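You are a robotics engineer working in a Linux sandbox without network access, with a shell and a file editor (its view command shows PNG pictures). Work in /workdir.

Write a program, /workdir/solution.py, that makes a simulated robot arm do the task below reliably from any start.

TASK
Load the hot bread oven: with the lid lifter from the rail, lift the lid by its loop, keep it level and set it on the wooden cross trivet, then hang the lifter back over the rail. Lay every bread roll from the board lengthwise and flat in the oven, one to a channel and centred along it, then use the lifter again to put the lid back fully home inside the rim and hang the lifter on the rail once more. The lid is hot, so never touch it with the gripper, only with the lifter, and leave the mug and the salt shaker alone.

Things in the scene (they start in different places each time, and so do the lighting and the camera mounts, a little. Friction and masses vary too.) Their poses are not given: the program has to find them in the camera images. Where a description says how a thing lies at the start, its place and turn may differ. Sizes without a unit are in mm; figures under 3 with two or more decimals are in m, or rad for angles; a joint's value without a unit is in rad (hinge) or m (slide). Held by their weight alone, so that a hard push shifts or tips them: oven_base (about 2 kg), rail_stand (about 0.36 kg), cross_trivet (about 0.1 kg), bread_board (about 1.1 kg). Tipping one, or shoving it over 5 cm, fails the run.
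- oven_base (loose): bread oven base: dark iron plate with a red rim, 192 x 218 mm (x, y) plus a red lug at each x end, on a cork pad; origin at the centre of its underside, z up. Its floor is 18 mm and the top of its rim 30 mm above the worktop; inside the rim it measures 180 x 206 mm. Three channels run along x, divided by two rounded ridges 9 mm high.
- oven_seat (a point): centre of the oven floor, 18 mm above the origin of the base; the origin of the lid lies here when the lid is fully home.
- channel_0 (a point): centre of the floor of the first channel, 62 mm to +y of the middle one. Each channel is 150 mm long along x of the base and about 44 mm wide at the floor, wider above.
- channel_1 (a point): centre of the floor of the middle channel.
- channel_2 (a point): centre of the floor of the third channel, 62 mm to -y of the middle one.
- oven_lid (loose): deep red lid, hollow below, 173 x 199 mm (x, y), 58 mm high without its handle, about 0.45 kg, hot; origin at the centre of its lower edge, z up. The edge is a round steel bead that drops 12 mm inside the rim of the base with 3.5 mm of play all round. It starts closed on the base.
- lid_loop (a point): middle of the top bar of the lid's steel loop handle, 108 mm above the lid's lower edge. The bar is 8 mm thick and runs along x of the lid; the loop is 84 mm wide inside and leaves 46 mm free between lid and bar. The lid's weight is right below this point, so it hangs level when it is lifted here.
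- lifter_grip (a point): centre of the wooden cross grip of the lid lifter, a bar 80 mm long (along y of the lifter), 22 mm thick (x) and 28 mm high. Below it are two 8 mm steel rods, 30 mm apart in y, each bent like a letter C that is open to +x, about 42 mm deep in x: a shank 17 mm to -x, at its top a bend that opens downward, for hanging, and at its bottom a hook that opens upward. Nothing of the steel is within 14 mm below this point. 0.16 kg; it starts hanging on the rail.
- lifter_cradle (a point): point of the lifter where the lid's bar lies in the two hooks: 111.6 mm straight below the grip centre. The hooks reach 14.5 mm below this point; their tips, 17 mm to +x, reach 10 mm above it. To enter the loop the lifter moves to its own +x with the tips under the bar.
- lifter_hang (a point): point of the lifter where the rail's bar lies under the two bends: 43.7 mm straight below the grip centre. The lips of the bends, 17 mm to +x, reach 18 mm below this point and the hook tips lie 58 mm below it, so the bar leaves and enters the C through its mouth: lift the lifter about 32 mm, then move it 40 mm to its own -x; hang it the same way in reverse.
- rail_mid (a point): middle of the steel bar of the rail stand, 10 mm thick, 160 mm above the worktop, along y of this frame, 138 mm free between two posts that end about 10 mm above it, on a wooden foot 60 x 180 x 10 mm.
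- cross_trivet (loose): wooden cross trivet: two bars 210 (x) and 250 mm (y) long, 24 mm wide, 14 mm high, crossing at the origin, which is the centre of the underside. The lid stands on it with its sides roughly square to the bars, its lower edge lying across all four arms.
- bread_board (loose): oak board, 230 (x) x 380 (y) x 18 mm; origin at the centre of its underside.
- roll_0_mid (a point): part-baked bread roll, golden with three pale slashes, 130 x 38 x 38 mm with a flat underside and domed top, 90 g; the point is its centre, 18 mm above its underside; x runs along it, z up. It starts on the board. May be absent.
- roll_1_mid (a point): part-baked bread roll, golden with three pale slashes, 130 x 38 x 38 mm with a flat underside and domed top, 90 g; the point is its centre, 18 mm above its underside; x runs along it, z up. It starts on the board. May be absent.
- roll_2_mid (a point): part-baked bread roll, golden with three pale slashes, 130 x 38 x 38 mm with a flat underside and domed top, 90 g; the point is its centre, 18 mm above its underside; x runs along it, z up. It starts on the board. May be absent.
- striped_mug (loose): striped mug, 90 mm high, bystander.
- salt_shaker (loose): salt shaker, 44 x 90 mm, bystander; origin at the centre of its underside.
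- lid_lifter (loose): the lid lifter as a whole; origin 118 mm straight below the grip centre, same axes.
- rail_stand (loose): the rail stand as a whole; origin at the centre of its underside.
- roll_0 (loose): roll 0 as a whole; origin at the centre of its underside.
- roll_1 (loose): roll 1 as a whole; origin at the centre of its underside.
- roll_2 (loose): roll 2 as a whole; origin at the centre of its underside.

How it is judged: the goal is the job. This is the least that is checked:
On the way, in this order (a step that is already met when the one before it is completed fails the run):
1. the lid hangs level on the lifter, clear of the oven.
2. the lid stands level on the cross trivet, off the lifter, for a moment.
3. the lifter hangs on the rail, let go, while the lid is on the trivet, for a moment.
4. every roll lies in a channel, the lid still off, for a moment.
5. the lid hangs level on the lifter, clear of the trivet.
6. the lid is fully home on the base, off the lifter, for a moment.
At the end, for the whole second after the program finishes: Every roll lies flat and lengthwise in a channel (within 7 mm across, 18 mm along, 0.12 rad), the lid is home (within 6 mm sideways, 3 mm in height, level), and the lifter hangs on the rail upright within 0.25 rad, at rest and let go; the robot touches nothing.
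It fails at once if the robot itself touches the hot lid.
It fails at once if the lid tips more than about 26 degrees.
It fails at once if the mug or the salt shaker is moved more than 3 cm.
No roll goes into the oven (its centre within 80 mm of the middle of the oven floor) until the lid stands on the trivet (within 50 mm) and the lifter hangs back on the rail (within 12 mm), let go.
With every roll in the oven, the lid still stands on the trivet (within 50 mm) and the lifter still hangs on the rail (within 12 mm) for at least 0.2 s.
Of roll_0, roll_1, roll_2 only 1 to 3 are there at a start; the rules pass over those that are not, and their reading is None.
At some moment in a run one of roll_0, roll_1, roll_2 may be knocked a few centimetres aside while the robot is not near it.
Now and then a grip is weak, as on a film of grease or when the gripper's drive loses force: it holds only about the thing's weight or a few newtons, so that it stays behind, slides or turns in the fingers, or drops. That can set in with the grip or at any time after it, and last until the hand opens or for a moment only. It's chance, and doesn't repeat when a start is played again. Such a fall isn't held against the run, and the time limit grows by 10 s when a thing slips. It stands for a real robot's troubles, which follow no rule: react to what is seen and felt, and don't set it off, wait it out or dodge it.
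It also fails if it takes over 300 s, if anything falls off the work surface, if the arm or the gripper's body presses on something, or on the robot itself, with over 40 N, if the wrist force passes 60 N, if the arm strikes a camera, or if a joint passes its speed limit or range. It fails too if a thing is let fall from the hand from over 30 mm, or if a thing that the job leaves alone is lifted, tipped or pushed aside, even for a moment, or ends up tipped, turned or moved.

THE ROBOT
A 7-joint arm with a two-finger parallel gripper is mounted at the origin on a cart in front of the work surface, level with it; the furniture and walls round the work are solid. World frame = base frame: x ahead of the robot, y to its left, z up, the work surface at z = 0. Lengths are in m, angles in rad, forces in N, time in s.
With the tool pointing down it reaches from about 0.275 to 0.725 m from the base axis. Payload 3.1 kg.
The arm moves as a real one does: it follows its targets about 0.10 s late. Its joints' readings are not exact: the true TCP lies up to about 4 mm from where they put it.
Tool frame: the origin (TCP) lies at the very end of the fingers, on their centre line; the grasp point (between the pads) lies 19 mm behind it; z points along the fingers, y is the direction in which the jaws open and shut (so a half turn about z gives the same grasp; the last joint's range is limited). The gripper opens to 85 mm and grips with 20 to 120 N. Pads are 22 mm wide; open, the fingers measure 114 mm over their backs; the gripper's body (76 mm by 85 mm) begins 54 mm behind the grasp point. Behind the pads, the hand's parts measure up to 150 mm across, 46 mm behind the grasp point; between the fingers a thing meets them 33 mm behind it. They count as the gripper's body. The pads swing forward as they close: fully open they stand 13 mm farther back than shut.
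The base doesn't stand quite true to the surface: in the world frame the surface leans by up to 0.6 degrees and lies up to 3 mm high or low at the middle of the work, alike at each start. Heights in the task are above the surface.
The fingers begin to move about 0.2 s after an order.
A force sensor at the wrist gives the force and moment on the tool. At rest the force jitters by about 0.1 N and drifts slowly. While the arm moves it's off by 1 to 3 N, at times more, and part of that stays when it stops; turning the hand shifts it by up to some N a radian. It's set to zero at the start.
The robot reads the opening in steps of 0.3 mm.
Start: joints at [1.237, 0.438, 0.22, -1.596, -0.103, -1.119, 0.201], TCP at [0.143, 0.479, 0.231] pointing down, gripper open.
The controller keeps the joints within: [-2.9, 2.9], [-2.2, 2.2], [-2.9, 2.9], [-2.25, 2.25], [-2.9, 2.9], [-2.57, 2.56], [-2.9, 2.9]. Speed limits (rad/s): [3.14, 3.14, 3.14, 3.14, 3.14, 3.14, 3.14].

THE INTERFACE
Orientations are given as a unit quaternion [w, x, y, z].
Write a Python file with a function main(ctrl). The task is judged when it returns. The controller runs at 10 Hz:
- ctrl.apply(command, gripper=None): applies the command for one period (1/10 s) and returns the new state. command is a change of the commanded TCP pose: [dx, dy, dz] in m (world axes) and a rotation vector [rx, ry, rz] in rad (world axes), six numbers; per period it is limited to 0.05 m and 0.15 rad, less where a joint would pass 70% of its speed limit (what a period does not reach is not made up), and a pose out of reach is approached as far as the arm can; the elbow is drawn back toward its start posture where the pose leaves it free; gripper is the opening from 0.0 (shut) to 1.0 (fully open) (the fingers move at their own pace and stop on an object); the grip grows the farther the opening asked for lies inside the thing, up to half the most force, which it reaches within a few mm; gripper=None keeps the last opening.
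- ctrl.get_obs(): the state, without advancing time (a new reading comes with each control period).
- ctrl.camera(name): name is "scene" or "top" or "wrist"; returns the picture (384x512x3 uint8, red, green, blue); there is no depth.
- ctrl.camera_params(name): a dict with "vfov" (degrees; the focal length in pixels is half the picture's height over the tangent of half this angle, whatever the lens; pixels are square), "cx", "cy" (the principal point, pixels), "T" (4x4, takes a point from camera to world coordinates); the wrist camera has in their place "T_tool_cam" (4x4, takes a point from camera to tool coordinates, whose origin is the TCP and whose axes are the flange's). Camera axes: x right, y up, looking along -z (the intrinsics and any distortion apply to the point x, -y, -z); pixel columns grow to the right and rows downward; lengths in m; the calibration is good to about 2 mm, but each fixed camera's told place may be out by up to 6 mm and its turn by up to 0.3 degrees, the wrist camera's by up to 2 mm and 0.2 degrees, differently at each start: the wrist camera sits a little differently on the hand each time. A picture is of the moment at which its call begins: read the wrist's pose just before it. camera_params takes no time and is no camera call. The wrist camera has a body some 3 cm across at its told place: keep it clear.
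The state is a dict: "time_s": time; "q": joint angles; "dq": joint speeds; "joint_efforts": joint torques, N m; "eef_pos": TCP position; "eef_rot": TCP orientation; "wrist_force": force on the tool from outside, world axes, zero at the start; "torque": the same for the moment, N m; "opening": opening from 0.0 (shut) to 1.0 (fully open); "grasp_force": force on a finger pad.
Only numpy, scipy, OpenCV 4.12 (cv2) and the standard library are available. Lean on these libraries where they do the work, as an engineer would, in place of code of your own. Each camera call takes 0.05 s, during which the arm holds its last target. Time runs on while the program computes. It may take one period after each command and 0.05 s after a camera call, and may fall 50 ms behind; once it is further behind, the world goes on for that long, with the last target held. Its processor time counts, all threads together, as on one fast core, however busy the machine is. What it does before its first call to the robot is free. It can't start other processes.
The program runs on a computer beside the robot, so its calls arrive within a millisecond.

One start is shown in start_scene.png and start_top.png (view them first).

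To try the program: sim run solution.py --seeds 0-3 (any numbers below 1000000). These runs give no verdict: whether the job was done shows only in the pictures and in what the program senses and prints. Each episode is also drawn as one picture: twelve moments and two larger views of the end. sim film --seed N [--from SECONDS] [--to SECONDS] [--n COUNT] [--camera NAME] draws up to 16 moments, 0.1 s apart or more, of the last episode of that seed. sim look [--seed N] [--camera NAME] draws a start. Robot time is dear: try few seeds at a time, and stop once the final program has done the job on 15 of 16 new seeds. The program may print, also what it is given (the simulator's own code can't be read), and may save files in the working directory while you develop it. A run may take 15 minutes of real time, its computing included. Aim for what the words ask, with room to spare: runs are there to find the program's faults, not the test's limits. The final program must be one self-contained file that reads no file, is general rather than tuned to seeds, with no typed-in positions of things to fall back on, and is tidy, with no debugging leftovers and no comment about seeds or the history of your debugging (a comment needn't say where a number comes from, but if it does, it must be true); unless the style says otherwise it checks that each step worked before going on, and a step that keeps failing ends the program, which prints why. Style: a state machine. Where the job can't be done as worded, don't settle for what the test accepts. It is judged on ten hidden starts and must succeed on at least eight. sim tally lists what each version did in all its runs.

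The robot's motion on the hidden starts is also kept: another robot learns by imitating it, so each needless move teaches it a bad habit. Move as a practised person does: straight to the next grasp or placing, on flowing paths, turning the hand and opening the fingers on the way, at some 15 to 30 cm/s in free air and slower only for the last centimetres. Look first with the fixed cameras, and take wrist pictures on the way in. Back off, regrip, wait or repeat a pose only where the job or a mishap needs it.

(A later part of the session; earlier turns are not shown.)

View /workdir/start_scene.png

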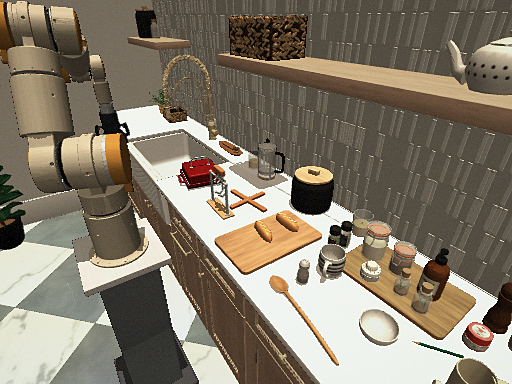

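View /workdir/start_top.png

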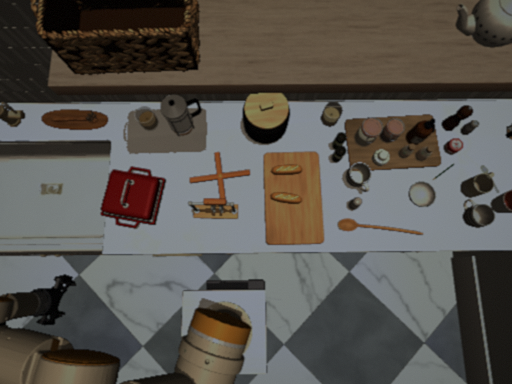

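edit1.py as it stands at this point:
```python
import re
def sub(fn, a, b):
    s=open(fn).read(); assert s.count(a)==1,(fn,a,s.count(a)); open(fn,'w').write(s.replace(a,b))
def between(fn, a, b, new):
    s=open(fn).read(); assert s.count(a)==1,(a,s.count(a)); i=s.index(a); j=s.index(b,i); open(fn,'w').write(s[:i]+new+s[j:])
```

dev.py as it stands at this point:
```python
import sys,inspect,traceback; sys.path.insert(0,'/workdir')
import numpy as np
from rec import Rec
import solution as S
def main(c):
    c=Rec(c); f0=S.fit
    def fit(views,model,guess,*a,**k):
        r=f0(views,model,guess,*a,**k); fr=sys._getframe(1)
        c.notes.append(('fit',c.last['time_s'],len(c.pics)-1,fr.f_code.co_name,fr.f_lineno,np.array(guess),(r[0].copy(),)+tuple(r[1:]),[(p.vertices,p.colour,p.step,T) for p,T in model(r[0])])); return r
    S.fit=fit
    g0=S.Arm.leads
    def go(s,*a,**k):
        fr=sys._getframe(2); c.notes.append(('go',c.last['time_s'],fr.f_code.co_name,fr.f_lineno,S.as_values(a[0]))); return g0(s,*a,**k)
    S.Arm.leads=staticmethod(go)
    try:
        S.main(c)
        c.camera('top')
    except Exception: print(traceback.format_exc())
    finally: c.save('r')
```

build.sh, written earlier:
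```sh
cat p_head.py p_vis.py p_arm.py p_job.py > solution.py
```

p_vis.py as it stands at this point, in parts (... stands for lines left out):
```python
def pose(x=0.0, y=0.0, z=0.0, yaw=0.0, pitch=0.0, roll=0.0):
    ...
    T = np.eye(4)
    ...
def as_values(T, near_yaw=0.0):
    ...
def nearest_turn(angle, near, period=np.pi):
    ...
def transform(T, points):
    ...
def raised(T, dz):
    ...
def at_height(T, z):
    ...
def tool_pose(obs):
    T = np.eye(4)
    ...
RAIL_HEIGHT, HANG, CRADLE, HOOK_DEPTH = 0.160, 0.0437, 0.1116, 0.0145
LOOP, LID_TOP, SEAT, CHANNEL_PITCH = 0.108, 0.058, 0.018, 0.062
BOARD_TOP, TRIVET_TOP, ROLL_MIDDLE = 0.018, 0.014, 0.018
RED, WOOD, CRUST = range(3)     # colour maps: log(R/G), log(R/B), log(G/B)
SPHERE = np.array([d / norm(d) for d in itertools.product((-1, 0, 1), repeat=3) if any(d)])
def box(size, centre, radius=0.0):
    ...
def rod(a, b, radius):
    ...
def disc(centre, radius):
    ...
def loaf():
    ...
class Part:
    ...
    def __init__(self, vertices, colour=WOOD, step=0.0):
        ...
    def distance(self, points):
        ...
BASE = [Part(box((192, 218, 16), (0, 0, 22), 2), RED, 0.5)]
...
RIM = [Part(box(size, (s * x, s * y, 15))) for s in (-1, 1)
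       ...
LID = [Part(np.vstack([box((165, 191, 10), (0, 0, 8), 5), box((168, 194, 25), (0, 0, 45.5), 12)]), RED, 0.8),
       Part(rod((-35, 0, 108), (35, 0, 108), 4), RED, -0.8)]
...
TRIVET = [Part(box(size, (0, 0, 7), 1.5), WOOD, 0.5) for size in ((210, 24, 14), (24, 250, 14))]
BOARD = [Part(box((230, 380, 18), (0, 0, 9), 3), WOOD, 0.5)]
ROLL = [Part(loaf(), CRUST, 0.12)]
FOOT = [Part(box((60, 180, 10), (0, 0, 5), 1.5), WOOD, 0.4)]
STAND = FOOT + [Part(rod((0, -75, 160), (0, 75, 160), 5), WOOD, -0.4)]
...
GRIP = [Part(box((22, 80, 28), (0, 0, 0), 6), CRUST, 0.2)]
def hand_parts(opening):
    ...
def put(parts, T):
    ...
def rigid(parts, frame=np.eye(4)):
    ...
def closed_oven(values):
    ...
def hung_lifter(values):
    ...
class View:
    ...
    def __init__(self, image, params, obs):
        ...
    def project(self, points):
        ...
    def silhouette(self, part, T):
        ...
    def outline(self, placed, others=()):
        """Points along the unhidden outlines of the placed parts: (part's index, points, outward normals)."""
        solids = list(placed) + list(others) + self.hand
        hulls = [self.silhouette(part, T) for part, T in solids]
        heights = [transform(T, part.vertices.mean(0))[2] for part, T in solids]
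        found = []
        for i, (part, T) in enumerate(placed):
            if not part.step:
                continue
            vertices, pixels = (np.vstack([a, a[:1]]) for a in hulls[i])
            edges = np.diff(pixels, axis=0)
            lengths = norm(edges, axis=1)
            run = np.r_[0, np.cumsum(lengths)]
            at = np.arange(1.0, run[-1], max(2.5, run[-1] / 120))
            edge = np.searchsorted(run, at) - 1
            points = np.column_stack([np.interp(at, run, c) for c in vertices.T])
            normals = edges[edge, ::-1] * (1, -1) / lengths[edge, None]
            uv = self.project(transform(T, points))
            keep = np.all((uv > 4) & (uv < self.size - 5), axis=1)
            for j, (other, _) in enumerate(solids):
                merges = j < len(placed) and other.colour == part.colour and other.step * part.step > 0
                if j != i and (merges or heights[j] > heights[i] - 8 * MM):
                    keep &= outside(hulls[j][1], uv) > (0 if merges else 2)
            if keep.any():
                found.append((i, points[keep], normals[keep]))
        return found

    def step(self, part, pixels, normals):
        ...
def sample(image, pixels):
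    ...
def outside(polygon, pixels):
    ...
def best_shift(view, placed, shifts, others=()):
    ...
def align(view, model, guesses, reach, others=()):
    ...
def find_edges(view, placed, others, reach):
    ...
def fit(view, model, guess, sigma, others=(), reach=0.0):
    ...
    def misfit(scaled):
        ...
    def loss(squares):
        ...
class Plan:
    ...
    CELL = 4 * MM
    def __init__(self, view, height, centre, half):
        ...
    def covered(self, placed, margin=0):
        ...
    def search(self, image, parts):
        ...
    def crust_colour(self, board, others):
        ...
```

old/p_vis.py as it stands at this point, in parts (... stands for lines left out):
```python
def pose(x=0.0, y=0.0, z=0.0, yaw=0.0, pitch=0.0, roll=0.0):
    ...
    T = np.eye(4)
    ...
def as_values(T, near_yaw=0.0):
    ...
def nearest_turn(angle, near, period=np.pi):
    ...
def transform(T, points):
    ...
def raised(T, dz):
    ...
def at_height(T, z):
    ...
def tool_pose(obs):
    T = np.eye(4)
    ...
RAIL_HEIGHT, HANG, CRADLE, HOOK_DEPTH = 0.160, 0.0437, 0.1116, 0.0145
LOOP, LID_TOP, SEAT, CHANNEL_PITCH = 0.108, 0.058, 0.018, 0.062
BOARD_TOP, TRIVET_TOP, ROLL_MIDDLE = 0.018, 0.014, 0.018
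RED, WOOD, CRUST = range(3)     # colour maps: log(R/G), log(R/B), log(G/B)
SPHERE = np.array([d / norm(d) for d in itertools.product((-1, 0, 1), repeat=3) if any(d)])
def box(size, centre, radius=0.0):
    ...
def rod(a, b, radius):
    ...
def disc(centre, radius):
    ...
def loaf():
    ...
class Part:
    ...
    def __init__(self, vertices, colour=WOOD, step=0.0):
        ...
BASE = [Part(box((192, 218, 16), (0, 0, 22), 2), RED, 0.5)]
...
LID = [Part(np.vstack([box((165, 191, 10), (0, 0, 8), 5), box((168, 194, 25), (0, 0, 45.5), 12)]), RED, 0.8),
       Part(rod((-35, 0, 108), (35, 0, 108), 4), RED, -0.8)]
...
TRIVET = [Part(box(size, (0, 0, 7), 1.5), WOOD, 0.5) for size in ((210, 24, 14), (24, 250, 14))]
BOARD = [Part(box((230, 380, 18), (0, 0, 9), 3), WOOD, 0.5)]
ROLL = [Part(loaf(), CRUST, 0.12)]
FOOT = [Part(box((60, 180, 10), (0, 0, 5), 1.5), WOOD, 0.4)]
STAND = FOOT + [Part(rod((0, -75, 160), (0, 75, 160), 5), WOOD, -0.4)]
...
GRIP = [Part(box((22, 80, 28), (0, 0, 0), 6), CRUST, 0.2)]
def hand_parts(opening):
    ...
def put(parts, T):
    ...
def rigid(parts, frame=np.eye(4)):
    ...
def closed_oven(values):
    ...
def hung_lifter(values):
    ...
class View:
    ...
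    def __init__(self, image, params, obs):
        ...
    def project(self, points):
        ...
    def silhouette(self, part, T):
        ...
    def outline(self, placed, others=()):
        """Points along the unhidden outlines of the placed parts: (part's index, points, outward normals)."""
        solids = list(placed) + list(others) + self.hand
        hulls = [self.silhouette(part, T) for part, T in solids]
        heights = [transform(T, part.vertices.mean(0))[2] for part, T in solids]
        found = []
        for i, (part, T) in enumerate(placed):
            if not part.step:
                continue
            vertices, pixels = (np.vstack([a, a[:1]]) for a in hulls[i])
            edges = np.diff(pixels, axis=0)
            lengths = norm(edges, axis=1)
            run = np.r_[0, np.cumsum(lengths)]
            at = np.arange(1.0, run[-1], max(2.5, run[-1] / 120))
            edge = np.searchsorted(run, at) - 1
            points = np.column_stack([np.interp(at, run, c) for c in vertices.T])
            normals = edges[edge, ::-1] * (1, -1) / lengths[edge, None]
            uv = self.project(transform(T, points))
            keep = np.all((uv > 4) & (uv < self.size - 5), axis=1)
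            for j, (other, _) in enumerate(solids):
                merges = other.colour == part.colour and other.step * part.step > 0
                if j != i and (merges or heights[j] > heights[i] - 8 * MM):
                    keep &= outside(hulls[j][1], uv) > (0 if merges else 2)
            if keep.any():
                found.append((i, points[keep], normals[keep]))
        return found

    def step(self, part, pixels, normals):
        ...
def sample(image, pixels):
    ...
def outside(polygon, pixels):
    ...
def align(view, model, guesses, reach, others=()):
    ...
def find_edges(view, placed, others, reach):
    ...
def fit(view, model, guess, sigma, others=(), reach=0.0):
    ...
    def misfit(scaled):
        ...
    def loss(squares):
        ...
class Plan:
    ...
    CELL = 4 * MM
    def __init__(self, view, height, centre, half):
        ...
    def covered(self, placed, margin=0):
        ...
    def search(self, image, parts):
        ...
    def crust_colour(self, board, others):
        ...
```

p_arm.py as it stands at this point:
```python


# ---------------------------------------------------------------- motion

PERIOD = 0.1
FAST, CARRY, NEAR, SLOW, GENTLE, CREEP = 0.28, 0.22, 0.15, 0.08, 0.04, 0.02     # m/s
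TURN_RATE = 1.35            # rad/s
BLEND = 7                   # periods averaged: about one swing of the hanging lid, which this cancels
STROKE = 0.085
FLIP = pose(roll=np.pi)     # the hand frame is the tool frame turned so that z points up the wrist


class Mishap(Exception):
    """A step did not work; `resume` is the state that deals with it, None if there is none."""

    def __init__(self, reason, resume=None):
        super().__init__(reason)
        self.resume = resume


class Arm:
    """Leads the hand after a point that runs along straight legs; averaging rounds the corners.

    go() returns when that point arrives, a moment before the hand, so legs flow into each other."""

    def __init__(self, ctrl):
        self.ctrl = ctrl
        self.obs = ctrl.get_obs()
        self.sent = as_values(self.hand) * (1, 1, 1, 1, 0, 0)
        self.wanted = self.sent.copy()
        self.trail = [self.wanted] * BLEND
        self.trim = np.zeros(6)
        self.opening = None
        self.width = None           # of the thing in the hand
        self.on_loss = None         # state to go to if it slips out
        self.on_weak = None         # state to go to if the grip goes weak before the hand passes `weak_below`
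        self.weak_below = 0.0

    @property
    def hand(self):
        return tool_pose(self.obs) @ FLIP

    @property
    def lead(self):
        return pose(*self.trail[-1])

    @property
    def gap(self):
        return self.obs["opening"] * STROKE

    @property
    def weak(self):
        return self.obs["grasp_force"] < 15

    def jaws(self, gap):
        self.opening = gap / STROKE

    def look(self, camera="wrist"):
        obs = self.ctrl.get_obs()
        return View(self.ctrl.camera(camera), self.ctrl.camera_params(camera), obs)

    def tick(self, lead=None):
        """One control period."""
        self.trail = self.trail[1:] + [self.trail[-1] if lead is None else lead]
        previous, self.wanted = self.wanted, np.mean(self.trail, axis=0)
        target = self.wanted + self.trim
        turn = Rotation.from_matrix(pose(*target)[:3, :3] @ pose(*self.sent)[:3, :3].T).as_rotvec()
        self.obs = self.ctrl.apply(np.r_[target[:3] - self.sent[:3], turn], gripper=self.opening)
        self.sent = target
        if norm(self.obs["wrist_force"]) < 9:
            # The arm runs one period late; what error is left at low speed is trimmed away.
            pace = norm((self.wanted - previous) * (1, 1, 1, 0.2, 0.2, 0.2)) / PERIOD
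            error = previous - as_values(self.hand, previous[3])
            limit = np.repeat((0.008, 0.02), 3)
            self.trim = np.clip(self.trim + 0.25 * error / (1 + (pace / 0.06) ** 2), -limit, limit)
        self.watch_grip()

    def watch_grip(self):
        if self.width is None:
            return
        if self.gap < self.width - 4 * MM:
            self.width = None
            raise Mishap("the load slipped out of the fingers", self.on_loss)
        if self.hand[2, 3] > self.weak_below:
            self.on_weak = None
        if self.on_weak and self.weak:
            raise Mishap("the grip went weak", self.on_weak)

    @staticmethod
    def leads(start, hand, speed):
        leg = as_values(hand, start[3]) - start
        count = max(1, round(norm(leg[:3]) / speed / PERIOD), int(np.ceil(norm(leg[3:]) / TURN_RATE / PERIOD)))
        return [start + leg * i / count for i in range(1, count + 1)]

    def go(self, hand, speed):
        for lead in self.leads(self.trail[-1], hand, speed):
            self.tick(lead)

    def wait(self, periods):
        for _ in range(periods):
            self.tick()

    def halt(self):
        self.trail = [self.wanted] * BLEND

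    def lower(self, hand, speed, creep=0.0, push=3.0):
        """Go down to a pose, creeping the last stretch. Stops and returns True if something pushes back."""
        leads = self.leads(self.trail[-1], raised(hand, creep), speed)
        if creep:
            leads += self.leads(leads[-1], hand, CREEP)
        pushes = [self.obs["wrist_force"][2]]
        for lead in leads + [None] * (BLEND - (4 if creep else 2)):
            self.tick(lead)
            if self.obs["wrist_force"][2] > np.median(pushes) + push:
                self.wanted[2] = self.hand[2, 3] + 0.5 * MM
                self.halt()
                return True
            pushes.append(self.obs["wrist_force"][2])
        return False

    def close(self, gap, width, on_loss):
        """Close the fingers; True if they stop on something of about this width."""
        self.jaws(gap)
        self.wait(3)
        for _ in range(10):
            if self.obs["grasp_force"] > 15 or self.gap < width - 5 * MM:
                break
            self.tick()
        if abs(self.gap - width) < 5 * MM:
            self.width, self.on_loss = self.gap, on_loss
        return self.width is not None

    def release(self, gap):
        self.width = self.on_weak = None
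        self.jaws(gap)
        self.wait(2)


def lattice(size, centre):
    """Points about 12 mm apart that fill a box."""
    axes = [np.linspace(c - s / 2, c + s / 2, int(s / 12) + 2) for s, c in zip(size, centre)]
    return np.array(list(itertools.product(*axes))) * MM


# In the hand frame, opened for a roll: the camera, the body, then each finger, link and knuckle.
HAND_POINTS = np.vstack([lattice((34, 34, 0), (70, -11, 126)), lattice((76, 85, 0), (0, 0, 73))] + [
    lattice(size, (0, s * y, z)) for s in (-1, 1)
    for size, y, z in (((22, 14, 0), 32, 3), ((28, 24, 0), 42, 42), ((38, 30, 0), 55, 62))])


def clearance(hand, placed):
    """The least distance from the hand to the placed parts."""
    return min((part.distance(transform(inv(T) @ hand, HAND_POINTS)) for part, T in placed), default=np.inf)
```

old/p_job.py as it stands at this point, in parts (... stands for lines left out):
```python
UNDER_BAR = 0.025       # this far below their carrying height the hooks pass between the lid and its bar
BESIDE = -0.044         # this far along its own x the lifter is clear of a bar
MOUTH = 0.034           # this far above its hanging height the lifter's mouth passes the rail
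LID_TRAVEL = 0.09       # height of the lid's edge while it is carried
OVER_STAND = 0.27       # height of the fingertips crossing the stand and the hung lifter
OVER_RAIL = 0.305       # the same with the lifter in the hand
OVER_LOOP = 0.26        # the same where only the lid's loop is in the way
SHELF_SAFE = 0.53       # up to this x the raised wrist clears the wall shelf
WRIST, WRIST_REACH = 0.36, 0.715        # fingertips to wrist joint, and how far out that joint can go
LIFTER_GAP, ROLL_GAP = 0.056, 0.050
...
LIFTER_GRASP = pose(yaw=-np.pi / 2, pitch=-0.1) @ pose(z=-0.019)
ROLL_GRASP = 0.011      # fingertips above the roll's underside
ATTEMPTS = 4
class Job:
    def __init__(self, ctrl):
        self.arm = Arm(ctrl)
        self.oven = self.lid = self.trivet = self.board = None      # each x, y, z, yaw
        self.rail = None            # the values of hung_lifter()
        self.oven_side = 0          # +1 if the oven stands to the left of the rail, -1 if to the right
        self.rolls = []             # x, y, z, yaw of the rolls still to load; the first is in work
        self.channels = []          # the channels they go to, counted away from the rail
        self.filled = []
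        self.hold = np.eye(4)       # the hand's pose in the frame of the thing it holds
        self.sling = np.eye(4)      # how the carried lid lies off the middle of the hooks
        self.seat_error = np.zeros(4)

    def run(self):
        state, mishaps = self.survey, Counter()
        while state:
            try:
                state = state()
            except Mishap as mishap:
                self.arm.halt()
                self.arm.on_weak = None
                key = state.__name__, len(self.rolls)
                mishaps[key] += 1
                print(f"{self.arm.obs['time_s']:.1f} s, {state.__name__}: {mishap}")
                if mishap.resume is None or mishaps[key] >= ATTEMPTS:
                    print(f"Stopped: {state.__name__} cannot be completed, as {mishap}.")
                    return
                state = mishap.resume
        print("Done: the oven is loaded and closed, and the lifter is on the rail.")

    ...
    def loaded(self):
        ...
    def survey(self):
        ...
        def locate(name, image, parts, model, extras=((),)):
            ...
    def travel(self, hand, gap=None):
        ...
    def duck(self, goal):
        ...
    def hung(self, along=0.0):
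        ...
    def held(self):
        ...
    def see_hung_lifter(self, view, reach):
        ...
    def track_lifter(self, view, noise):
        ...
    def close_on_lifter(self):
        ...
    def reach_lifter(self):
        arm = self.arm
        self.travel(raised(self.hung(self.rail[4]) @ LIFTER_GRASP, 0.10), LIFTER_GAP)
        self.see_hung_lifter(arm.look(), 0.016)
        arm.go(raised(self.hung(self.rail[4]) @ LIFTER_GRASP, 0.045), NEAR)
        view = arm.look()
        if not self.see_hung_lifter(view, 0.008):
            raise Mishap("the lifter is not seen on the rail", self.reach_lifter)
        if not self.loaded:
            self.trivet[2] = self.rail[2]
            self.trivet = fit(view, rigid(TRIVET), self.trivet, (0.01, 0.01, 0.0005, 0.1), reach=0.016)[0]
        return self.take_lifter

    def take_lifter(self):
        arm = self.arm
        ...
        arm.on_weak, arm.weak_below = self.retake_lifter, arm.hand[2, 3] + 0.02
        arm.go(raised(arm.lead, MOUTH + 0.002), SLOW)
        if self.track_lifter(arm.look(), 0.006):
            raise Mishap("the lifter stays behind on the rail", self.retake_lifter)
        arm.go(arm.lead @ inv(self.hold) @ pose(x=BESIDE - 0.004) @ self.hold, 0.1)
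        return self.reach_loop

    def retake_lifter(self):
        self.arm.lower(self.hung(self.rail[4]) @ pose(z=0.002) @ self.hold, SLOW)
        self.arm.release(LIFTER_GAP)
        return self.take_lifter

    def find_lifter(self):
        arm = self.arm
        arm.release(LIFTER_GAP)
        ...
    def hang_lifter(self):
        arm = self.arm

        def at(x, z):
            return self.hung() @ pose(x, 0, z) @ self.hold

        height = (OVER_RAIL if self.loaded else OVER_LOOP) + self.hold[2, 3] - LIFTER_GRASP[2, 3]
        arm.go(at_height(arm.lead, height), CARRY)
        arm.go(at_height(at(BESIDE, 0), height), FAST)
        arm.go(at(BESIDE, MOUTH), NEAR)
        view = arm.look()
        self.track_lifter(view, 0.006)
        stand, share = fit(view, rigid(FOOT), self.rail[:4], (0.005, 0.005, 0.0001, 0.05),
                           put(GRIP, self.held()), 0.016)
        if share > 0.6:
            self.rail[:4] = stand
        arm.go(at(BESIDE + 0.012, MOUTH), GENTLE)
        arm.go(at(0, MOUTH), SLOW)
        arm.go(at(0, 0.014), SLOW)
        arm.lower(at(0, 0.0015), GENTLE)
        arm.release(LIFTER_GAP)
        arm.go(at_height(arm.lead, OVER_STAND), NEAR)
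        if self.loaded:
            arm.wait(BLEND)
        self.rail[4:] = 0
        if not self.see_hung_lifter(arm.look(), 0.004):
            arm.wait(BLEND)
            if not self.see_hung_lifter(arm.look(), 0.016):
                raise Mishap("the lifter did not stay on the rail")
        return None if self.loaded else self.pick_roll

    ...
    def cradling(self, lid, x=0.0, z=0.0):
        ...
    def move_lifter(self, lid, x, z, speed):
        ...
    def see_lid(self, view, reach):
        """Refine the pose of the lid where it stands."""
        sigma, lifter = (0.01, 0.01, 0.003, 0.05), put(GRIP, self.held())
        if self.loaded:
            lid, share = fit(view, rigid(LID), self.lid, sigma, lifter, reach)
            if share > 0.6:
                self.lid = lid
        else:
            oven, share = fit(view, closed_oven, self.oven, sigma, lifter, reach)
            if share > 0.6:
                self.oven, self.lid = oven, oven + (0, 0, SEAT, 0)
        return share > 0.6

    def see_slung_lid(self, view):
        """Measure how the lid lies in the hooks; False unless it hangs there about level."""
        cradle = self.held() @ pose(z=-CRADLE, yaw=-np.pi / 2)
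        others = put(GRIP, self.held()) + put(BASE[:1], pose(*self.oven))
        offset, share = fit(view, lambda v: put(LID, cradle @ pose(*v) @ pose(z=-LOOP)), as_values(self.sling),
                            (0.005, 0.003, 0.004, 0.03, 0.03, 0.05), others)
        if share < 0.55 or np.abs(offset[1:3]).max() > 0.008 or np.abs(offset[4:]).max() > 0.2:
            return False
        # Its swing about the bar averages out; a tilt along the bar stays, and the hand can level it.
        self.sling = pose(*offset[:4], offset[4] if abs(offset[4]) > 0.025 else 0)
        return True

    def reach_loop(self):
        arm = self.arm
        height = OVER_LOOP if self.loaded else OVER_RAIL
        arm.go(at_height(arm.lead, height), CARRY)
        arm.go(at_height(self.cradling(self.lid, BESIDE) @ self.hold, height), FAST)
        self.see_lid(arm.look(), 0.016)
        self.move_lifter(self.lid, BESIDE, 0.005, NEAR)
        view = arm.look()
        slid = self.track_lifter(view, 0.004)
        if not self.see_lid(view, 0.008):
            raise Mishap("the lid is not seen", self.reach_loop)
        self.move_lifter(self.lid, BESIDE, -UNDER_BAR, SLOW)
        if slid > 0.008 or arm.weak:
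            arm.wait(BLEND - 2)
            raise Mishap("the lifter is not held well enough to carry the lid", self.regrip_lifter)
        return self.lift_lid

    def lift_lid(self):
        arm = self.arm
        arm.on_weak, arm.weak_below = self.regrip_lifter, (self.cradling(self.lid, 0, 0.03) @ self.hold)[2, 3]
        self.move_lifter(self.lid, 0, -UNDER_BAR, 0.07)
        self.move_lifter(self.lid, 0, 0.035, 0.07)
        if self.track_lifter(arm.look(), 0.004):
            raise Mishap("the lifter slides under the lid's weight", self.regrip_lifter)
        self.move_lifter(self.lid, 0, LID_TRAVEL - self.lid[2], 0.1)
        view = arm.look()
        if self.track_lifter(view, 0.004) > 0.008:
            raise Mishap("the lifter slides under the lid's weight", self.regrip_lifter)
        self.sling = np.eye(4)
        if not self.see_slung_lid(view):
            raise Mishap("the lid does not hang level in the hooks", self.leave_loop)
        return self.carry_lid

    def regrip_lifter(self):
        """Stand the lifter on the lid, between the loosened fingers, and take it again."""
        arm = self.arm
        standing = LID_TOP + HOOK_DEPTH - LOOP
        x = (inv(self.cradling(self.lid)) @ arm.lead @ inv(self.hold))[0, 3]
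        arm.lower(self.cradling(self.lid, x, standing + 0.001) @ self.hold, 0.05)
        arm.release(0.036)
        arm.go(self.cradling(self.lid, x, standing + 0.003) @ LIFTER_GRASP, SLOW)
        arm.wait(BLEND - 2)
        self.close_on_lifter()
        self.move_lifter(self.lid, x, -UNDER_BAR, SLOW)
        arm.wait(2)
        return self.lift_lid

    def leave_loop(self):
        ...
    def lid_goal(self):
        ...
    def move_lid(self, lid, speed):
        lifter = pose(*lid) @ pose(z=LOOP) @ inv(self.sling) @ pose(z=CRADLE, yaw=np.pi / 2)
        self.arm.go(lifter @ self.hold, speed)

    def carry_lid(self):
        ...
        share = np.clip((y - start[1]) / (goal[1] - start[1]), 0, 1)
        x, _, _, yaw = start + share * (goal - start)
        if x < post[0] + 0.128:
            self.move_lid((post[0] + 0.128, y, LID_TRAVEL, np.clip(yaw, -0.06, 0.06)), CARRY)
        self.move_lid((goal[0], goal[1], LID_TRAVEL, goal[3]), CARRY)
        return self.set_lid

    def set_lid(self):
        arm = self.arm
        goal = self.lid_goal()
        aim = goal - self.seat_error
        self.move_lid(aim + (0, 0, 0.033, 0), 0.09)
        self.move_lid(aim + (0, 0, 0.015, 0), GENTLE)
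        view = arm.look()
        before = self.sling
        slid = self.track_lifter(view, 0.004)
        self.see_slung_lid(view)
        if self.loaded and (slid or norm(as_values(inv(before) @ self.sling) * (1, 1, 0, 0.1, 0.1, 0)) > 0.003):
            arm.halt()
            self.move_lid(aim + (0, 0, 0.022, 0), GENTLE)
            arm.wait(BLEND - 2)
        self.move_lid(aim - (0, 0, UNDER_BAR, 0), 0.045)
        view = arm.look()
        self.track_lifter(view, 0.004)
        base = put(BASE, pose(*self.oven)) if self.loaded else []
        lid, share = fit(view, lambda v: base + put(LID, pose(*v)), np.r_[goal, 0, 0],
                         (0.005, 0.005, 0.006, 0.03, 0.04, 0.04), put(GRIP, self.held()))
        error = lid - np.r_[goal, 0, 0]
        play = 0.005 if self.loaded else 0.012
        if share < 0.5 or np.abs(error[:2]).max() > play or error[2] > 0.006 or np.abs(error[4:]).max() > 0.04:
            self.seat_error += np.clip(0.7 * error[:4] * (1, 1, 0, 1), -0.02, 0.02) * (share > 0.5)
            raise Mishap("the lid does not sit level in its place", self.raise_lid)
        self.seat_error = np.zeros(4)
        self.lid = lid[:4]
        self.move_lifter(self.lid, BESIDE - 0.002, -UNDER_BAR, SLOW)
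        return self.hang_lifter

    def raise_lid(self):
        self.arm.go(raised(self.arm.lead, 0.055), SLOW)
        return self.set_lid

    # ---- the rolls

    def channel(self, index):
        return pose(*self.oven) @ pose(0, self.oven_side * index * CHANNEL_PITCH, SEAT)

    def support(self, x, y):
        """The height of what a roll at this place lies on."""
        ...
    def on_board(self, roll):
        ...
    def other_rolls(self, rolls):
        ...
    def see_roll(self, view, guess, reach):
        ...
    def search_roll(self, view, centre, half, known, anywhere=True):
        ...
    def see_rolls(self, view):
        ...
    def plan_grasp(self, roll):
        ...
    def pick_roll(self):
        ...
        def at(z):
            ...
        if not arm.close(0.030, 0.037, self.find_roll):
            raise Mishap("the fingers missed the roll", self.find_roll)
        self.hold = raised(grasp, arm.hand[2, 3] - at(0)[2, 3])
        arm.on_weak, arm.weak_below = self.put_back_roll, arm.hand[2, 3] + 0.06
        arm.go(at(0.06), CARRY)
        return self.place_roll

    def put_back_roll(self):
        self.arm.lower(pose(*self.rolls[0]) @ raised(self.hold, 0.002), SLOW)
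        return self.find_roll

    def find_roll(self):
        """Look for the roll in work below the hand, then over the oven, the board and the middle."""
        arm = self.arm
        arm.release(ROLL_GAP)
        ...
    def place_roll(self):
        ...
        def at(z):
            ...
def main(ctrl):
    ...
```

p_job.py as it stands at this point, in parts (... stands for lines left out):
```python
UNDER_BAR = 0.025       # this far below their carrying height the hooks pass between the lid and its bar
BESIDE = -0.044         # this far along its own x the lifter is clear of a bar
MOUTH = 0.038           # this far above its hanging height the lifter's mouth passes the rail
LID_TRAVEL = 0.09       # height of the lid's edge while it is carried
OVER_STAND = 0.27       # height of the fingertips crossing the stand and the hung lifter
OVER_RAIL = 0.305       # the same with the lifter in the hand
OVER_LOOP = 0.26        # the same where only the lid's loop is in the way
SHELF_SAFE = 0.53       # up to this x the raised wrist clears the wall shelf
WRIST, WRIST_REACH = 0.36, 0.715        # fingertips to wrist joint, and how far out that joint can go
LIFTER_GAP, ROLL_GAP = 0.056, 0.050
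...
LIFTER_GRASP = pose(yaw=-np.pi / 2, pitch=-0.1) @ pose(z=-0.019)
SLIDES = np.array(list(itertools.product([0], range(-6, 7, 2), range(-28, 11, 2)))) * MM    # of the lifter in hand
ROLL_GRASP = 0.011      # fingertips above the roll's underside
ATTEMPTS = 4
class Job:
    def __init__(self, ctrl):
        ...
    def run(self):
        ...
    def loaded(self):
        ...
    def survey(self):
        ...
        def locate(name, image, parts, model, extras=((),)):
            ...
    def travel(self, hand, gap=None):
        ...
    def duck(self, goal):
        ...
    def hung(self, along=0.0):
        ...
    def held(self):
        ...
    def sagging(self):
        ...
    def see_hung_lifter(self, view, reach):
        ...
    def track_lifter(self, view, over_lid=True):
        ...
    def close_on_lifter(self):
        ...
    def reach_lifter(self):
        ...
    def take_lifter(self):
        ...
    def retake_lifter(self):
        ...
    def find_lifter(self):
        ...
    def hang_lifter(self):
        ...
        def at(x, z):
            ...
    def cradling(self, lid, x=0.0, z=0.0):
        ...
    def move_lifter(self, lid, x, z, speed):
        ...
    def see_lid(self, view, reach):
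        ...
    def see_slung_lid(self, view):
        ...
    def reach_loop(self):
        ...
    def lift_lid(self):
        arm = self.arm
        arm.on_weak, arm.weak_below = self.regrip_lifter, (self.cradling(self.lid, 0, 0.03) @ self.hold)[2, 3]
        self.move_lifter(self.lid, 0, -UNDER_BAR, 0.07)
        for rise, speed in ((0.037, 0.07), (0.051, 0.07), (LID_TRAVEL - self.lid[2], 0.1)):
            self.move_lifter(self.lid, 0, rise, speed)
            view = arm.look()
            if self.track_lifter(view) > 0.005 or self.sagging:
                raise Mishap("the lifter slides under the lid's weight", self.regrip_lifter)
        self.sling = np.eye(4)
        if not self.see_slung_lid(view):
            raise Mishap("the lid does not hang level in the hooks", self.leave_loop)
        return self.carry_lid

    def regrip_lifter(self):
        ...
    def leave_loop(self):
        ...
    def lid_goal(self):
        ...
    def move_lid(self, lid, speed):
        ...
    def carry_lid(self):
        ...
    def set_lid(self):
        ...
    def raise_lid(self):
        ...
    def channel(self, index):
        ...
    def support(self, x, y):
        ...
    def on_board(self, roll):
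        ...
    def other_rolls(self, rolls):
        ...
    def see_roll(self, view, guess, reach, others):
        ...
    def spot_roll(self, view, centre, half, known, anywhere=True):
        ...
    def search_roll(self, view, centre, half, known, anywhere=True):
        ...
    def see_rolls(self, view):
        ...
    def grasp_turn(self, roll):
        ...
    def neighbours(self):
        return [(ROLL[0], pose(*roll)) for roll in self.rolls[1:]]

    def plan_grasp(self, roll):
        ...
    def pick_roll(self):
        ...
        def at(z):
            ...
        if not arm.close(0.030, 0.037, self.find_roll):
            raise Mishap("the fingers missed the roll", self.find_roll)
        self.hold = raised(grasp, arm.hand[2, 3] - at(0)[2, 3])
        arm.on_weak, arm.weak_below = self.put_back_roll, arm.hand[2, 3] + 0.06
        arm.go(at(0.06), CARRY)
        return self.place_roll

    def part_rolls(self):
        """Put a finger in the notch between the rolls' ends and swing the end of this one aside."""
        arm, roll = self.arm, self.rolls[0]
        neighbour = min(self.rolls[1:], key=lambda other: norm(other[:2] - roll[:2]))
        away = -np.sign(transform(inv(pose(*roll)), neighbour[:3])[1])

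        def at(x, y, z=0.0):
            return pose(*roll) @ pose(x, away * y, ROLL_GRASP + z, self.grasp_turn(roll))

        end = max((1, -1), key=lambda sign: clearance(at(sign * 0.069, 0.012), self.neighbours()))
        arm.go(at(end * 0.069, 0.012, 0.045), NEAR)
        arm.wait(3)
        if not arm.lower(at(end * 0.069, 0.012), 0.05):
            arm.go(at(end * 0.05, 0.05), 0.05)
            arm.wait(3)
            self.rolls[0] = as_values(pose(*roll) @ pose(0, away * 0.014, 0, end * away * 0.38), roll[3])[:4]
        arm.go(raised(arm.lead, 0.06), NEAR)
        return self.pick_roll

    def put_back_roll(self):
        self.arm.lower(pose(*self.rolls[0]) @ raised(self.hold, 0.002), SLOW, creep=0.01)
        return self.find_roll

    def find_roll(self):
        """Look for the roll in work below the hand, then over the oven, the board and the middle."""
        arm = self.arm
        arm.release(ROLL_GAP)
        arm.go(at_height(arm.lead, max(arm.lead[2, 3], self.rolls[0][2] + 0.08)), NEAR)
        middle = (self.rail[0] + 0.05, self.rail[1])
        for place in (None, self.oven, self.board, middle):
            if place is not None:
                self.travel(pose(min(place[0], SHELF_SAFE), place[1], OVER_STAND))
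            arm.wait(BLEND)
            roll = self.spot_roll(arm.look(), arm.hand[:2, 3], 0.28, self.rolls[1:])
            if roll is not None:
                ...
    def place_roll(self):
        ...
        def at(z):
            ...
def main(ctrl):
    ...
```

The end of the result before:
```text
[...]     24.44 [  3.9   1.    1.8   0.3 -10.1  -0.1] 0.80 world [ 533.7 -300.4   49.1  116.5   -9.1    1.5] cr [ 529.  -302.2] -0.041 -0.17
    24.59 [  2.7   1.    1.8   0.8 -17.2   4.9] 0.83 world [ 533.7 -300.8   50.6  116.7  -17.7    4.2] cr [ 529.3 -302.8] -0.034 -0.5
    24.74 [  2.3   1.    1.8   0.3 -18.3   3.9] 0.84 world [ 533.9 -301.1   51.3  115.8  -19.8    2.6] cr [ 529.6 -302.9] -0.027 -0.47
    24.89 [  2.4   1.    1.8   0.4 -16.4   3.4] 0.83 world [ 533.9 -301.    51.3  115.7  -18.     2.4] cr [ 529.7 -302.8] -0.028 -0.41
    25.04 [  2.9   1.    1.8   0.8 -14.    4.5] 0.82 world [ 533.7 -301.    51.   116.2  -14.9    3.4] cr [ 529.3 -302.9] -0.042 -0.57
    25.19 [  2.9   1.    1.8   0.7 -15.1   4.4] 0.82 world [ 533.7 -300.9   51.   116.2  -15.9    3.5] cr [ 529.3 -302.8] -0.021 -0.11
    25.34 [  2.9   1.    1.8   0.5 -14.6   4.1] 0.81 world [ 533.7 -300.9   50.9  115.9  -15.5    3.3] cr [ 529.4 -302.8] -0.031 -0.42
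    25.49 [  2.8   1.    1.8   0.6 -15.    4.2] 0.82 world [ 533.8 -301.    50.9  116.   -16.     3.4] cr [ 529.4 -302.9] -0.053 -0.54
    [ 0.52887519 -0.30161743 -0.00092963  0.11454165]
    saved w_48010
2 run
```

```bash
cd /workdir && cat > e3.py <<'EOF'
from edit1 import *
sub('p_vis.py','''                merges = j < len(placed) and other.colour == part.colour and other.step * part.step > 0
                if j != i and (merges or heights[j] > heights[i] - 8 * MM):
                    keep &= outside(hulls[j][1], uv) > (0 if merges else 2)''','''                merges = other.colour == part.colour and other.step * part.step > 0
                if j != i and (merges or heights[j] > heights[i] - 8 * MM):
                    keep &= outside(hulls[j][1], uv) > (0 if merges and j < len(placed) else 2)''')
sub('p_vis.py','FOOT = [','ROLL_ROOM = Part(box((130, 39, 38), (0, 0, 19), 10))    # what the fingers keep out of\nFOOT = [')
sub('p_arm.py','BLEND = 7                   # periods averaged: about one swing of the hanging lid, which this cancels',
 'WEIGHTS = (2, 5, 6, 6, 6, 5, 2)     # this average over periods cancels the swing of the hanging lid\nBLEND = len(WEIGHTS)')
sub('p_arm.py','np.mean(self.trail, axis=0)','np.average(self.trail, axis=0, weights=WEIGHTS)')
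J='p_job.py'
sub(J,"                self.arm.halt()\n                self.arm.on_weak = None","                self.arm.on_weak = None")
sub(J,"    def retake_lifter(self):\n","    def retake_lifter(self):\n        self.arm.halt()\n")
sub(J,"    def put_back_roll(self):\n","    def put_back_roll(self):\n        self.arm.halt()\n")
sub(J,"        standing = LID_TOP","        arm.halt()\n        standing = LID_TOP")
sub(J,"        self.seat_error = np.zeros(4)\n\n    def run","        self.lean = 0.0             # of the worktop, and so of the hanging lid, about the lid's bar\n        self.seat_error = np.zeros(4)\n\n    def run")
between(J,'    def see_slung_lid','    def reach_loop','''    def see_standing_lid(self, view, guess, on_oven, pitch_sigma):
        """The pose of the lid with the hooks in its loop, tilt included; None if it is not seen."""
        base = put(BASE, pose(*self.oven)) if on_oven else []
        lid, share = fit(view, lambda v: base + put(LID, pose(*v)), np.r_[guess, 0, self.lean],
                         (0.005, 0.005, 0.006, 0.03, pitch_sigma, 0.04), put(GRIP, self.held()))
        return lid if share > 0.6 else None

    def see_sling(self, view):
        """How the lid lies off the middle of the hooks; None unless it hangs there about level."""
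        cradle = self.held() @ pose(z=-CRADLE, yaw=-np.pi / 2)
        others = put(GRIP, self.held()) + put(BASE[:1], pose(*self.oven))
        offset, share = fit(view, lambda v: put(LID, cradle @ pose(*v) @ pose(z=-LOOP)), as_values(self.sling),
                            (0.005, 0.003, 0.004, 0.03, 0.03, 0.05), others)
        x, y, z, yaw, pitch, roll = offset
        if share < 0.55 or max(abs(y), abs(z)) > 0.008 or max(abs(pitch), abs(roll)) > 0.2:
            return None
        # Its swing about the bar dies down; a clear tilt along the bar stays, and the hand can level it.
        return pose(x, y, z, yaw, pitch) if abs(pitch) > 0.03 else pose(x - pitch * (LOOP - LID_TOP), y, z, yaw)

''')
sub(J,'''        for rise, speed in (''','''        if not self.loaded:
            # Seen just before it lifts, the lid shows the very place it must go back to.
            self.move_lifter(self.lid, 0, 0.009, 0.07)
            seat = self.see_standing_lid(arm.look(), self.lid, True, 0.003)
            if seat is not None:
                self.lid, self.lean, self.oven = seat[:4], seat[5], seat[:4] - (0, 0, SEAT, 0)
        for rise, speed in (''')
sub(J,'''        if not self.see_slung_lid(view):
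            raise Mishap("the lid does not hang level in the hooks", self.leave_loop)
''','''        sling = self.see_sling(view)
        if sling is None:
            raise Mishap("the lid does not hang level in the hooks", self.leave_loop)
        self.sling = sling
''')
sub(J,"lifter = pose(*lid) @ pose(z=LOOP)","lifter = pose(*lid, 0, self.lean) @ pose(z=LOOP)")
between(J,'    def set_lid','    # ---- the rolls','''    def set_lid(self):
        arm, goal = self.arm, self.lid_goal()

        def lower_to(z, speed):
            self.move_lid(goal - self.seat_error + (0, 0, z, 0), speed)

        lower_to(0.033, 0.09)
        lower_to(0.015, GENTLE)
        view = arm.look()
        slid = self.track_lifter(view) > 0.004
        sling = self.see_sling(view)
        if sling is not None and (slid or norm(as_values(inv(self.sling) @ sling) * (1, 1, 0, 0.1, 0.05, 0)) > 0.004):
            self.sling, self.seat_error = sling, np.zeros(4)
            lower_to(0.022, GENTLE)
            arm.wait(BLEND - 2)
        lower_to(-UNDER_BAR, 0.045)
        view = arm.look()
        self.track_lifter(view)
        lid = self.see_standing_lid(view, goal, self.loaded, 0.04)
        if lid is None:
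            raise Mishap("the lid is not seen in its place", self.set_lid)
        error = lid - np.r_[goal, 0, self.lean]
        corner = error[2] + 0.087 * abs(error[4]) + 0.1 * abs(error[5])     # how high its highest corner stands
        if max(corner, *np.abs(error[:2])) > (0.005 if self.loaded else 0.01):
            self.seat_error += np.clip(error[:4] * (0.8, 0.7, 0, 0.3), -0.015, 0.015)
            raise Mishap("the lid does not sit down in its place", self.set_lid)
        self.lid, self.seat_error = lid[:4], np.zeros(4)
        self.move_lifter(self.lid, BESIDE - 0.002, -UNDER_BAR, SLOW)
        return self.hang_lifter

''')
sub(J,"return [(ROLL[0], pose(*roll)) for roll in self.rolls[1:]]","return [(ROLL_ROOM, pose(*roll)) for roll in self.rolls[1:]]")
between(J,'    def part_rolls','    def put_back_roll','''    def part_rolls(self):
        """Come down beyond the roll's freer end, take that end between the fingers and swing it aside."""
        arm, roll = self.arm, self.rolls[0]
        neighbour = min(self.rolls[1:], key=lambda other: norm(other[:2] - roll[:2]))
        along, across, _ = transform(inv(pose(*roll)), neighbour[:3])
        away = -np.sign(across)

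        def at(x, y, z=0.0):
            return pose(*roll) @ pose(end * x, away * y, ROLL_GRASP + z, self.grasp_turn(roll))

        things = put(LID[:2], pose(*self.lid)) + hung_lifter(self.rail)
        for end in (1, -1) if along < 0 else (-1, 1):
            if min(clearance(at(0.083, 0), things), clearance(at(0.048, 0.045), things)) > 0.008:
                break
        else:
            raise Mishap("there is no room to part the rolls")
        arm.go(at(0.083, 0, 0.05), CARRY)
        arm.wait(2)
        if not arm.lower(at(0.083, 0), SLOW):
            arm.go(at(0.05, 0), SLOW)
            arm.wait(2)
            arm.go(at(0.048, 0.045), 0.06)
            arm.wait(3)
            self.rolls[0] = as_values(pose(*roll) @ pose(0, away * 0.016, 0, end * away * 0.45), roll[3])[:4]
        arm.go(raised(arm.lead, 0.06), NEAR)
        arm.go(raised(pose(*self.rolls[0]) @ self.plan_grasp(self.rolls[0]), 0.12), NEAR)
        arm.wait(2)
        return self.pick_roll

''')
sub(J,'''        if share > 0.6:
            self.oven = oven
        arm.lower''','''        if share > 0.6 and norm(oven[:2] - self.oven[:2]) > 0.005:
            self.oven = oven
        arm.lower''')
EOF
python3 e3.py && sh build.sh && sim run dev.py --seeds 12,15,19,8 | grep -v drawn; for k in 18239 05457 22364 60387; do echo $k; python3 show.py r_$k f | egrep 'see_lid|standing|sling|place_roll'; done
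```

```text
seed 12: ran (60.56 s, 0.56 s of it while the program computed)
  peaks (forces smoothed over 0.04 s; joint_speed as a share of its limit): {'wrist_N': 9.8, 'joint_speed': 0.37}
  printed:
    19.8 s: a roll has moved 64 mm
    19.8 s, pick_roll: the roll lies against another
    Done: the oven is loaded and closed, and the lifter is on the rail.
    saved r_18239
seed 15: ran (48.05 s, 0.7 s of it while the program computed)
  peaks (forces smoothed over 0.04 s; joint_speed as a share of its limit): {'wrist_N': 11.29, 'joint_speed': 0.63}
  printed:
    Done: the oven is loaded and closed, and the lifter is on the rail.
    saved r_05457
seed 19: ran (43.52 s, 0.32 s of it while the program computed)
  peaks (forces smoothed over 0.04 s; joint_speed as a share of its limit): {'wrist_N': 52.23, 'joint_speed': 0.42}
  printed:
    20.8 s: a roll has moved 45 mm
    27.9 s, place_roll: the roll does not lie well in its channel
    32.6 s, place_roll: the roll does not lie well in its channel
    37.4 s, place_roll: the roll does not lie well in its channel
    42.1 s, place_roll: the roll does not lie well in its channel
    Stopped: place_roll cannot be completed, as the roll does not lie well in its channel.
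    saved r_22364
seed 8: ran (46.52 s, 0.37 s of it while the program computed)
  peaks (forces smoothed over 0.04 s; joint_speed as a share of its limit): {'wrist_N': 9.2, 'joint_speed': 0.57}
  printed:
    Done: the oven is loaded and closed, and the lifter is on the rail.
    saved r_60387
4 run
18239
  7.1 p4 see_lid:752 [ 0.444  -0.2743  0.0005 -0.1212] d [ 6.1 -5.7  0.6 14.2] 0.94
  7.7 p5 see_lid:752 [ 0.4436 -0.2738  0.0006 -0.1252] d [-0.4  0.6  0.  -4. ] 0.98
  9.2 p6 see_standing_lid:760 [ 0.4436 -0.2738  0.0204 -0.1259  0.      0.0067] d [-0.  -0.   1.9 -0.7  0.   6.7] 0.99
 10.2 p9 see_sling:768 [ 0.001   0.     -0.0006 -0.      0.0026  0.0112] d [ 1.   0.  -0.6 -0.   2.6 11.2] 1.0
 12.3 p10 see_sling:768 [ 0.0011  0.     -0.0005 -0.0013 -0.0008 -0.008 ] d [ 0.3 -0.   0.1 -1.3 -0.8 -8. ] 1.0
 13.2 p11 see_standing_lid:760 [ 0.6308 -0.0729  0.016  -0.1072  0.0145  0.0105] d [-0.9  0.  -1.4  0.  14.5  3.8] 0.99
 29.7 p17 place_roll:1078 [ 0.002  -0.001   0.0026 -0.0021 -0.0365] d [  2.   -1.    2.6  -2.1 -36.5] 0.86
 29.7 p17 place_roll:1081 [ 0.4435 -0.2737  0.002  -0.1238] d [-0.1  0.1 -0.4  2.1] 0.95
 31.6 p18 place_roll:1088 [-0.0012  0.0004  0.0013 -0.001 ] d [-1.2  0.4  1.3 -1. ] 0.98
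 39.1 p21 place_roll:1078 [ 0.001  -0.0007  0.0008 -0.0095 -0.074 ] d [  1.   -0.7   0.8  -9.5 -74. ] 0.92
 39.1 p21 place_roll:1081 [ 0.4435 -0.2732  0.0019 -0.1257] d [-0.   0.6 -0.5  0.3] 0.94
 41.0 p22 place_roll:1088 [-0.0015 -0.0003  0.0021 -0.0002] d [-1.5 -0.3  2.1 -0.2] 0.93
 47.0 p26 see_lid:748 [ 0.6325 -0.0738  0.0151 -0.1069] d [ 1.7 -0.9 -1.   0.3] 0.96
 47.3 p27 see_lid:748 [ 0.6319 -0.0734  0.0151 -0.1101] d [-0.6  0.4  0.  -3.2] 0.99
 49.8 p30 see_sling:768 [-0.0001 -0.0017 -0.0007  0.0021  0.0073 -0.0132] d [ -0.1  -1.7  -0.7   2.1   7.3 -13.2] 1.0
 51.9 p31 see_sling:768 [ 0.0004 -0.0017 -0.0011  0.0007 -0.0038 -0.0001] d [ 0.9  0.  -0.4 -1.4 -3.8 -0.1] 1.0
 52.9 p32 see_standing_lid:760 [ 0.4426 -0.2738  0.0209 -0.1269  0.0018  0.0051] d [-1.   0.   0.5 -1.   1.8 -1.6] 0.97
05457
  7.4 p4 see_lid:752 [ 0.492   0.3645  0.0022 -0.1853] d [ 1.8  2.2  2.3 -6.6] 0.72
  7.9 p5 see_lid:752 [ 0.4918  0.365   0.0022 -0.1819] d [-0.2  0.5 -0.   3.4] 0.97
  9.5 p6 see_standing_lid:760 [ 0.4919  0.3635  0.0237 -0.1761  0.0006  0.0082] d [ 0.1 -1.5  3.5  5.8  0.6  8.2] 0.98
 10.5 p9 see_sling:768 [ 0.0014 -0.0007  0.0005 -0.001   0.0052  0.0224] d [ 1.4 -0.7  0.5 -1.   5.2 22.4] 1.0
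 13.2 p10 see_sling:768 [ 0.0015 -0.0007  0.0003 -0.0011  0.0013  0.014 ] d [ 0.3  0.  -0.2 -0.1  1.3 14. ] 0.99
 14.1 p11 see_standing_lid:760 [0.6106 0.0586 0.0163 0.0189 0.0111 0.0106] d [-0.6 -0.7  0.4 -0.8 11.1  2.4] 0.95
 26.1 p16 place_roll:1078 [ 0.0047  0.0012  0.0042 -0.0174 -0.0622] d [  4.7   1.2   4.2 -17.4 -62.2] 0.91
 26.1 p16 place_roll:1081 [ 0.4917  0.3635  0.0058 -0.1829] d [-0.2 -0.   0.  -6.8] 0.66
 28.0 p17 place_roll:1088 [-0.0021  0.0003  0.004   0.0047] d [-2.1  0.3  4.   4.7] 0.91
 33.9 p21 see_lid:748 [0.6124 0.0571 0.0134 0.0116] d [ 1.8 -1.5 -2.9 -7.3] 0.85
 34.2 p22 see_lid:748 [0.6118 0.0581 0.0139 0.0112] d [-0.6  1.   0.5 -0.4] 0.95
 36.9 p25 see_sling:768 [-0.     -0.0013 -0.0002 -0.0002 -0.0043  0.0198] d [-0.  -1.3 -0.2 -0.2 -4.3 19.8] 0.97
 39.3 p26 see_sling:768 [-0.0002 -0.0011 -0.0001 -0.001  -0.0006  0.0009] d [-0.4  0.2  0.  -0.8 -0.6  0.9] 1.0
 40.2 p27 see_standing_lid:760 [ 0.4913  0.3637  0.0231 -0.1767  0.0125  0.0111] d [-0.6  0.2 -0.6 -0.6 12.5  2.9] 0.97
22364
  7.2 p4 see_lid:752 [ 0.5015 -0.3314 -0.0067 -0.1935] d [  0.1 -12.5  -6.6 -22.4] 0.73
  7.8 p5 see_lid:752 [ 0.5031 -0.3285 -0.0044 -0.1731] d [ 1.7  3.   2.2 20.3] 0.88
  9.4 p6 see_standing_lid:760 [ 0.5022 -0.3275  0.0187 -0.1734 -0.0001  0.0073] d [-0.9  1.   5.1 -0.2 -0.1  7.3] 0.98
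 10.4 p9 see_sling:768 [-0.0002 -0.      0.0002 -0.0042  0.0023  0.0056] d [-0.2 -0.   0.2 -4.2  2.3  5.6] 0.96
 13.2 p10 see_sling:768 [ 0.     -0.      0.0006 -0.0036  0.0002 -0.0342] d [  0.3  -0.    0.4   0.6   0.2 -34.2] 0.92
 14.1 p11 see_standing_lid:760 [ 0.6042  0.016   0.0146 -0.0221  0.006   0.0111] d [-0.3  0.2  0.4  1.9  6.   3.8] 0.91
 26.1 p16 place_roll:1078 [ 0.0016  0.0004  0.0028 -0.0178 -0.09  ] d [  1.6   0.4   2.8 -17.8 -90. ] 0.86
 26.1 p16 place_roll:1081 [ 0.5007 -0.3343  0.0007 -0.1814] d [-1.5 -6.9 -0.  -8.1] 0.66
 27.9 p17 place_roll:1088 [-0.0015 -0.0002  0.0022 -0.0114] d [ -1.5  -0.2   2.2 -11.4] 0.56
 31.3 p21 place_roll:1078 [ 0.0003 -0.0003  0.0004 -0.0054  0.0109] d [ 0.3 -0.3  0.4 -5.4 10.9] 0.35
 31.3 p21 place_roll:1081 [ 0.5017 -0.3278  0.0004 -0.1739] d [ 1.   6.5 -0.3  7.6] 0.94
 32.6 p22 place_roll:1088 [ 0.0003 -0.0024  0.0025  0.0171] d [ 0.3 -2.4  2.5 17.1] 0.14
 36.0 p26 place_roll:1078 [ 0.0009 -0.0002  0.0014 -0.0076  0.0031] d [ 0.9 -0.2  1.4 -7.6  3.1] 0.32
 36.0 p26 place_roll:1081 [ 0.5017 -0.3277  0.0003 -0.1742] d [-0.   0.1 -0.1 -0.3] 0.96
 37.4 p27 place_roll:1088 [-0.0017 -0.0017 -0.0008 -0.0219] d [ -1.7  -1.7  -0.8 -21.9] 0.38
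 40.8 p31 place_roll:1078 [ 0.0005  0.0007  0.0016 -0.0201 -0.0124] d [  0.5   0.7   1.6 -20.1 -12.4] 0.37
 40.8 p31 place_roll:1081 [ 0.5017 -0.3277  0.0003 -0.1745] d [ 0.   0.1 -0.1 -0.7] 0.98
 42.1 p32 place_roll:1088 [-0.0021 -0.0022  0.0045 -0.0086] d [-2.1 -2.2  4.5 -8.6] 0.5
60387
  6.9 p4 see_lid:752 [0.5093 0.3131 0.0013 0.115 ] d [2.2 6.7 1.4 5.4] 0.99
  7.4 p5 see_lid:752 [0.5074 0.3126 0.0022 0.1173] d [-1.8 -0.5  0.9  2.3] 0.98
  9.0 p6 see_standing_lid:760 [0.5072 0.3124 0.0224 0.1166 0.     0.0087] d [-0.3 -0.2  2.2 -0.7  0.   8.7] 0.98
  9.9 p9 see_sling:768 [ 0.0018 -0.0005  0.      0.      0.0021  0.0265] d [ 1.8 -0.5  0.   0.   2.1 26.5] 1.0
 12.5 p10 see_sling:768 [ 0.0017 -0.0005 -0.0009 -0.0004 -0.0009  0.0263] d [ 0.  -0.1 -0.9 -0.4 -0.9 26.3] 1.0
 13.4 p11 see_standing_lid:760 [ 0.5793  0.013   0.0156 -0.0927  0.0126  0.0076] d [-0.6  0.1 -0.4 -1.8 12.6 -1.1] 1.0
 25.2 p16 place_roll:1078 [ 0.0033 -0.0001  0.0024 -0.0145 -0.0789] d [  3.3  -0.1   2.4 -14.5 -78.9] 0.89
 25.2 p16 place_roll:1081 [0.5072 0.313  0.0039 0.1171] d [ 0.   0.6 -0.6  0.5] 0.97
 27.0 p17 place_roll:1088 [-0.0021  0.0013  0.0029  0.0018] d [-2.1  1.3  2.9  1.8] 0.93
 32.8 p21 see_lid:748 [ 0.5814  0.0114  0.014  -0.0978] d [ 2.  -1.6 -1.6 -5.2] 0.99
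 33.2 p22 see_lid:748 [ 0.5805  0.0123  0.0144 -0.0971] d [-0.9  0.9  0.3  0.7] 0.99
 35.6 p25 see_sling:768 [-0.0003 -0.0006 -0.0018 -0.0002  0.0041 -0.0101] d [ -0.3  -0.6  -1.8  -0.2   4.1 -10.1] 1.0
 38.0 p26 see_sling:768 [-0.0002 -0.0005 -0.0009 -0.0021 -0.0054  0.0161] d [ 0.3  0.   0.9 -2.  -5.4 16.1] 1.0
 38.9 p27 see_standing_lid:760 [0.5067 0.3124 0.0224 0.1167 0.0064 0.0086] d [-0.4 -0.   0.   0.1  6.4 -0.1] 0.97
```

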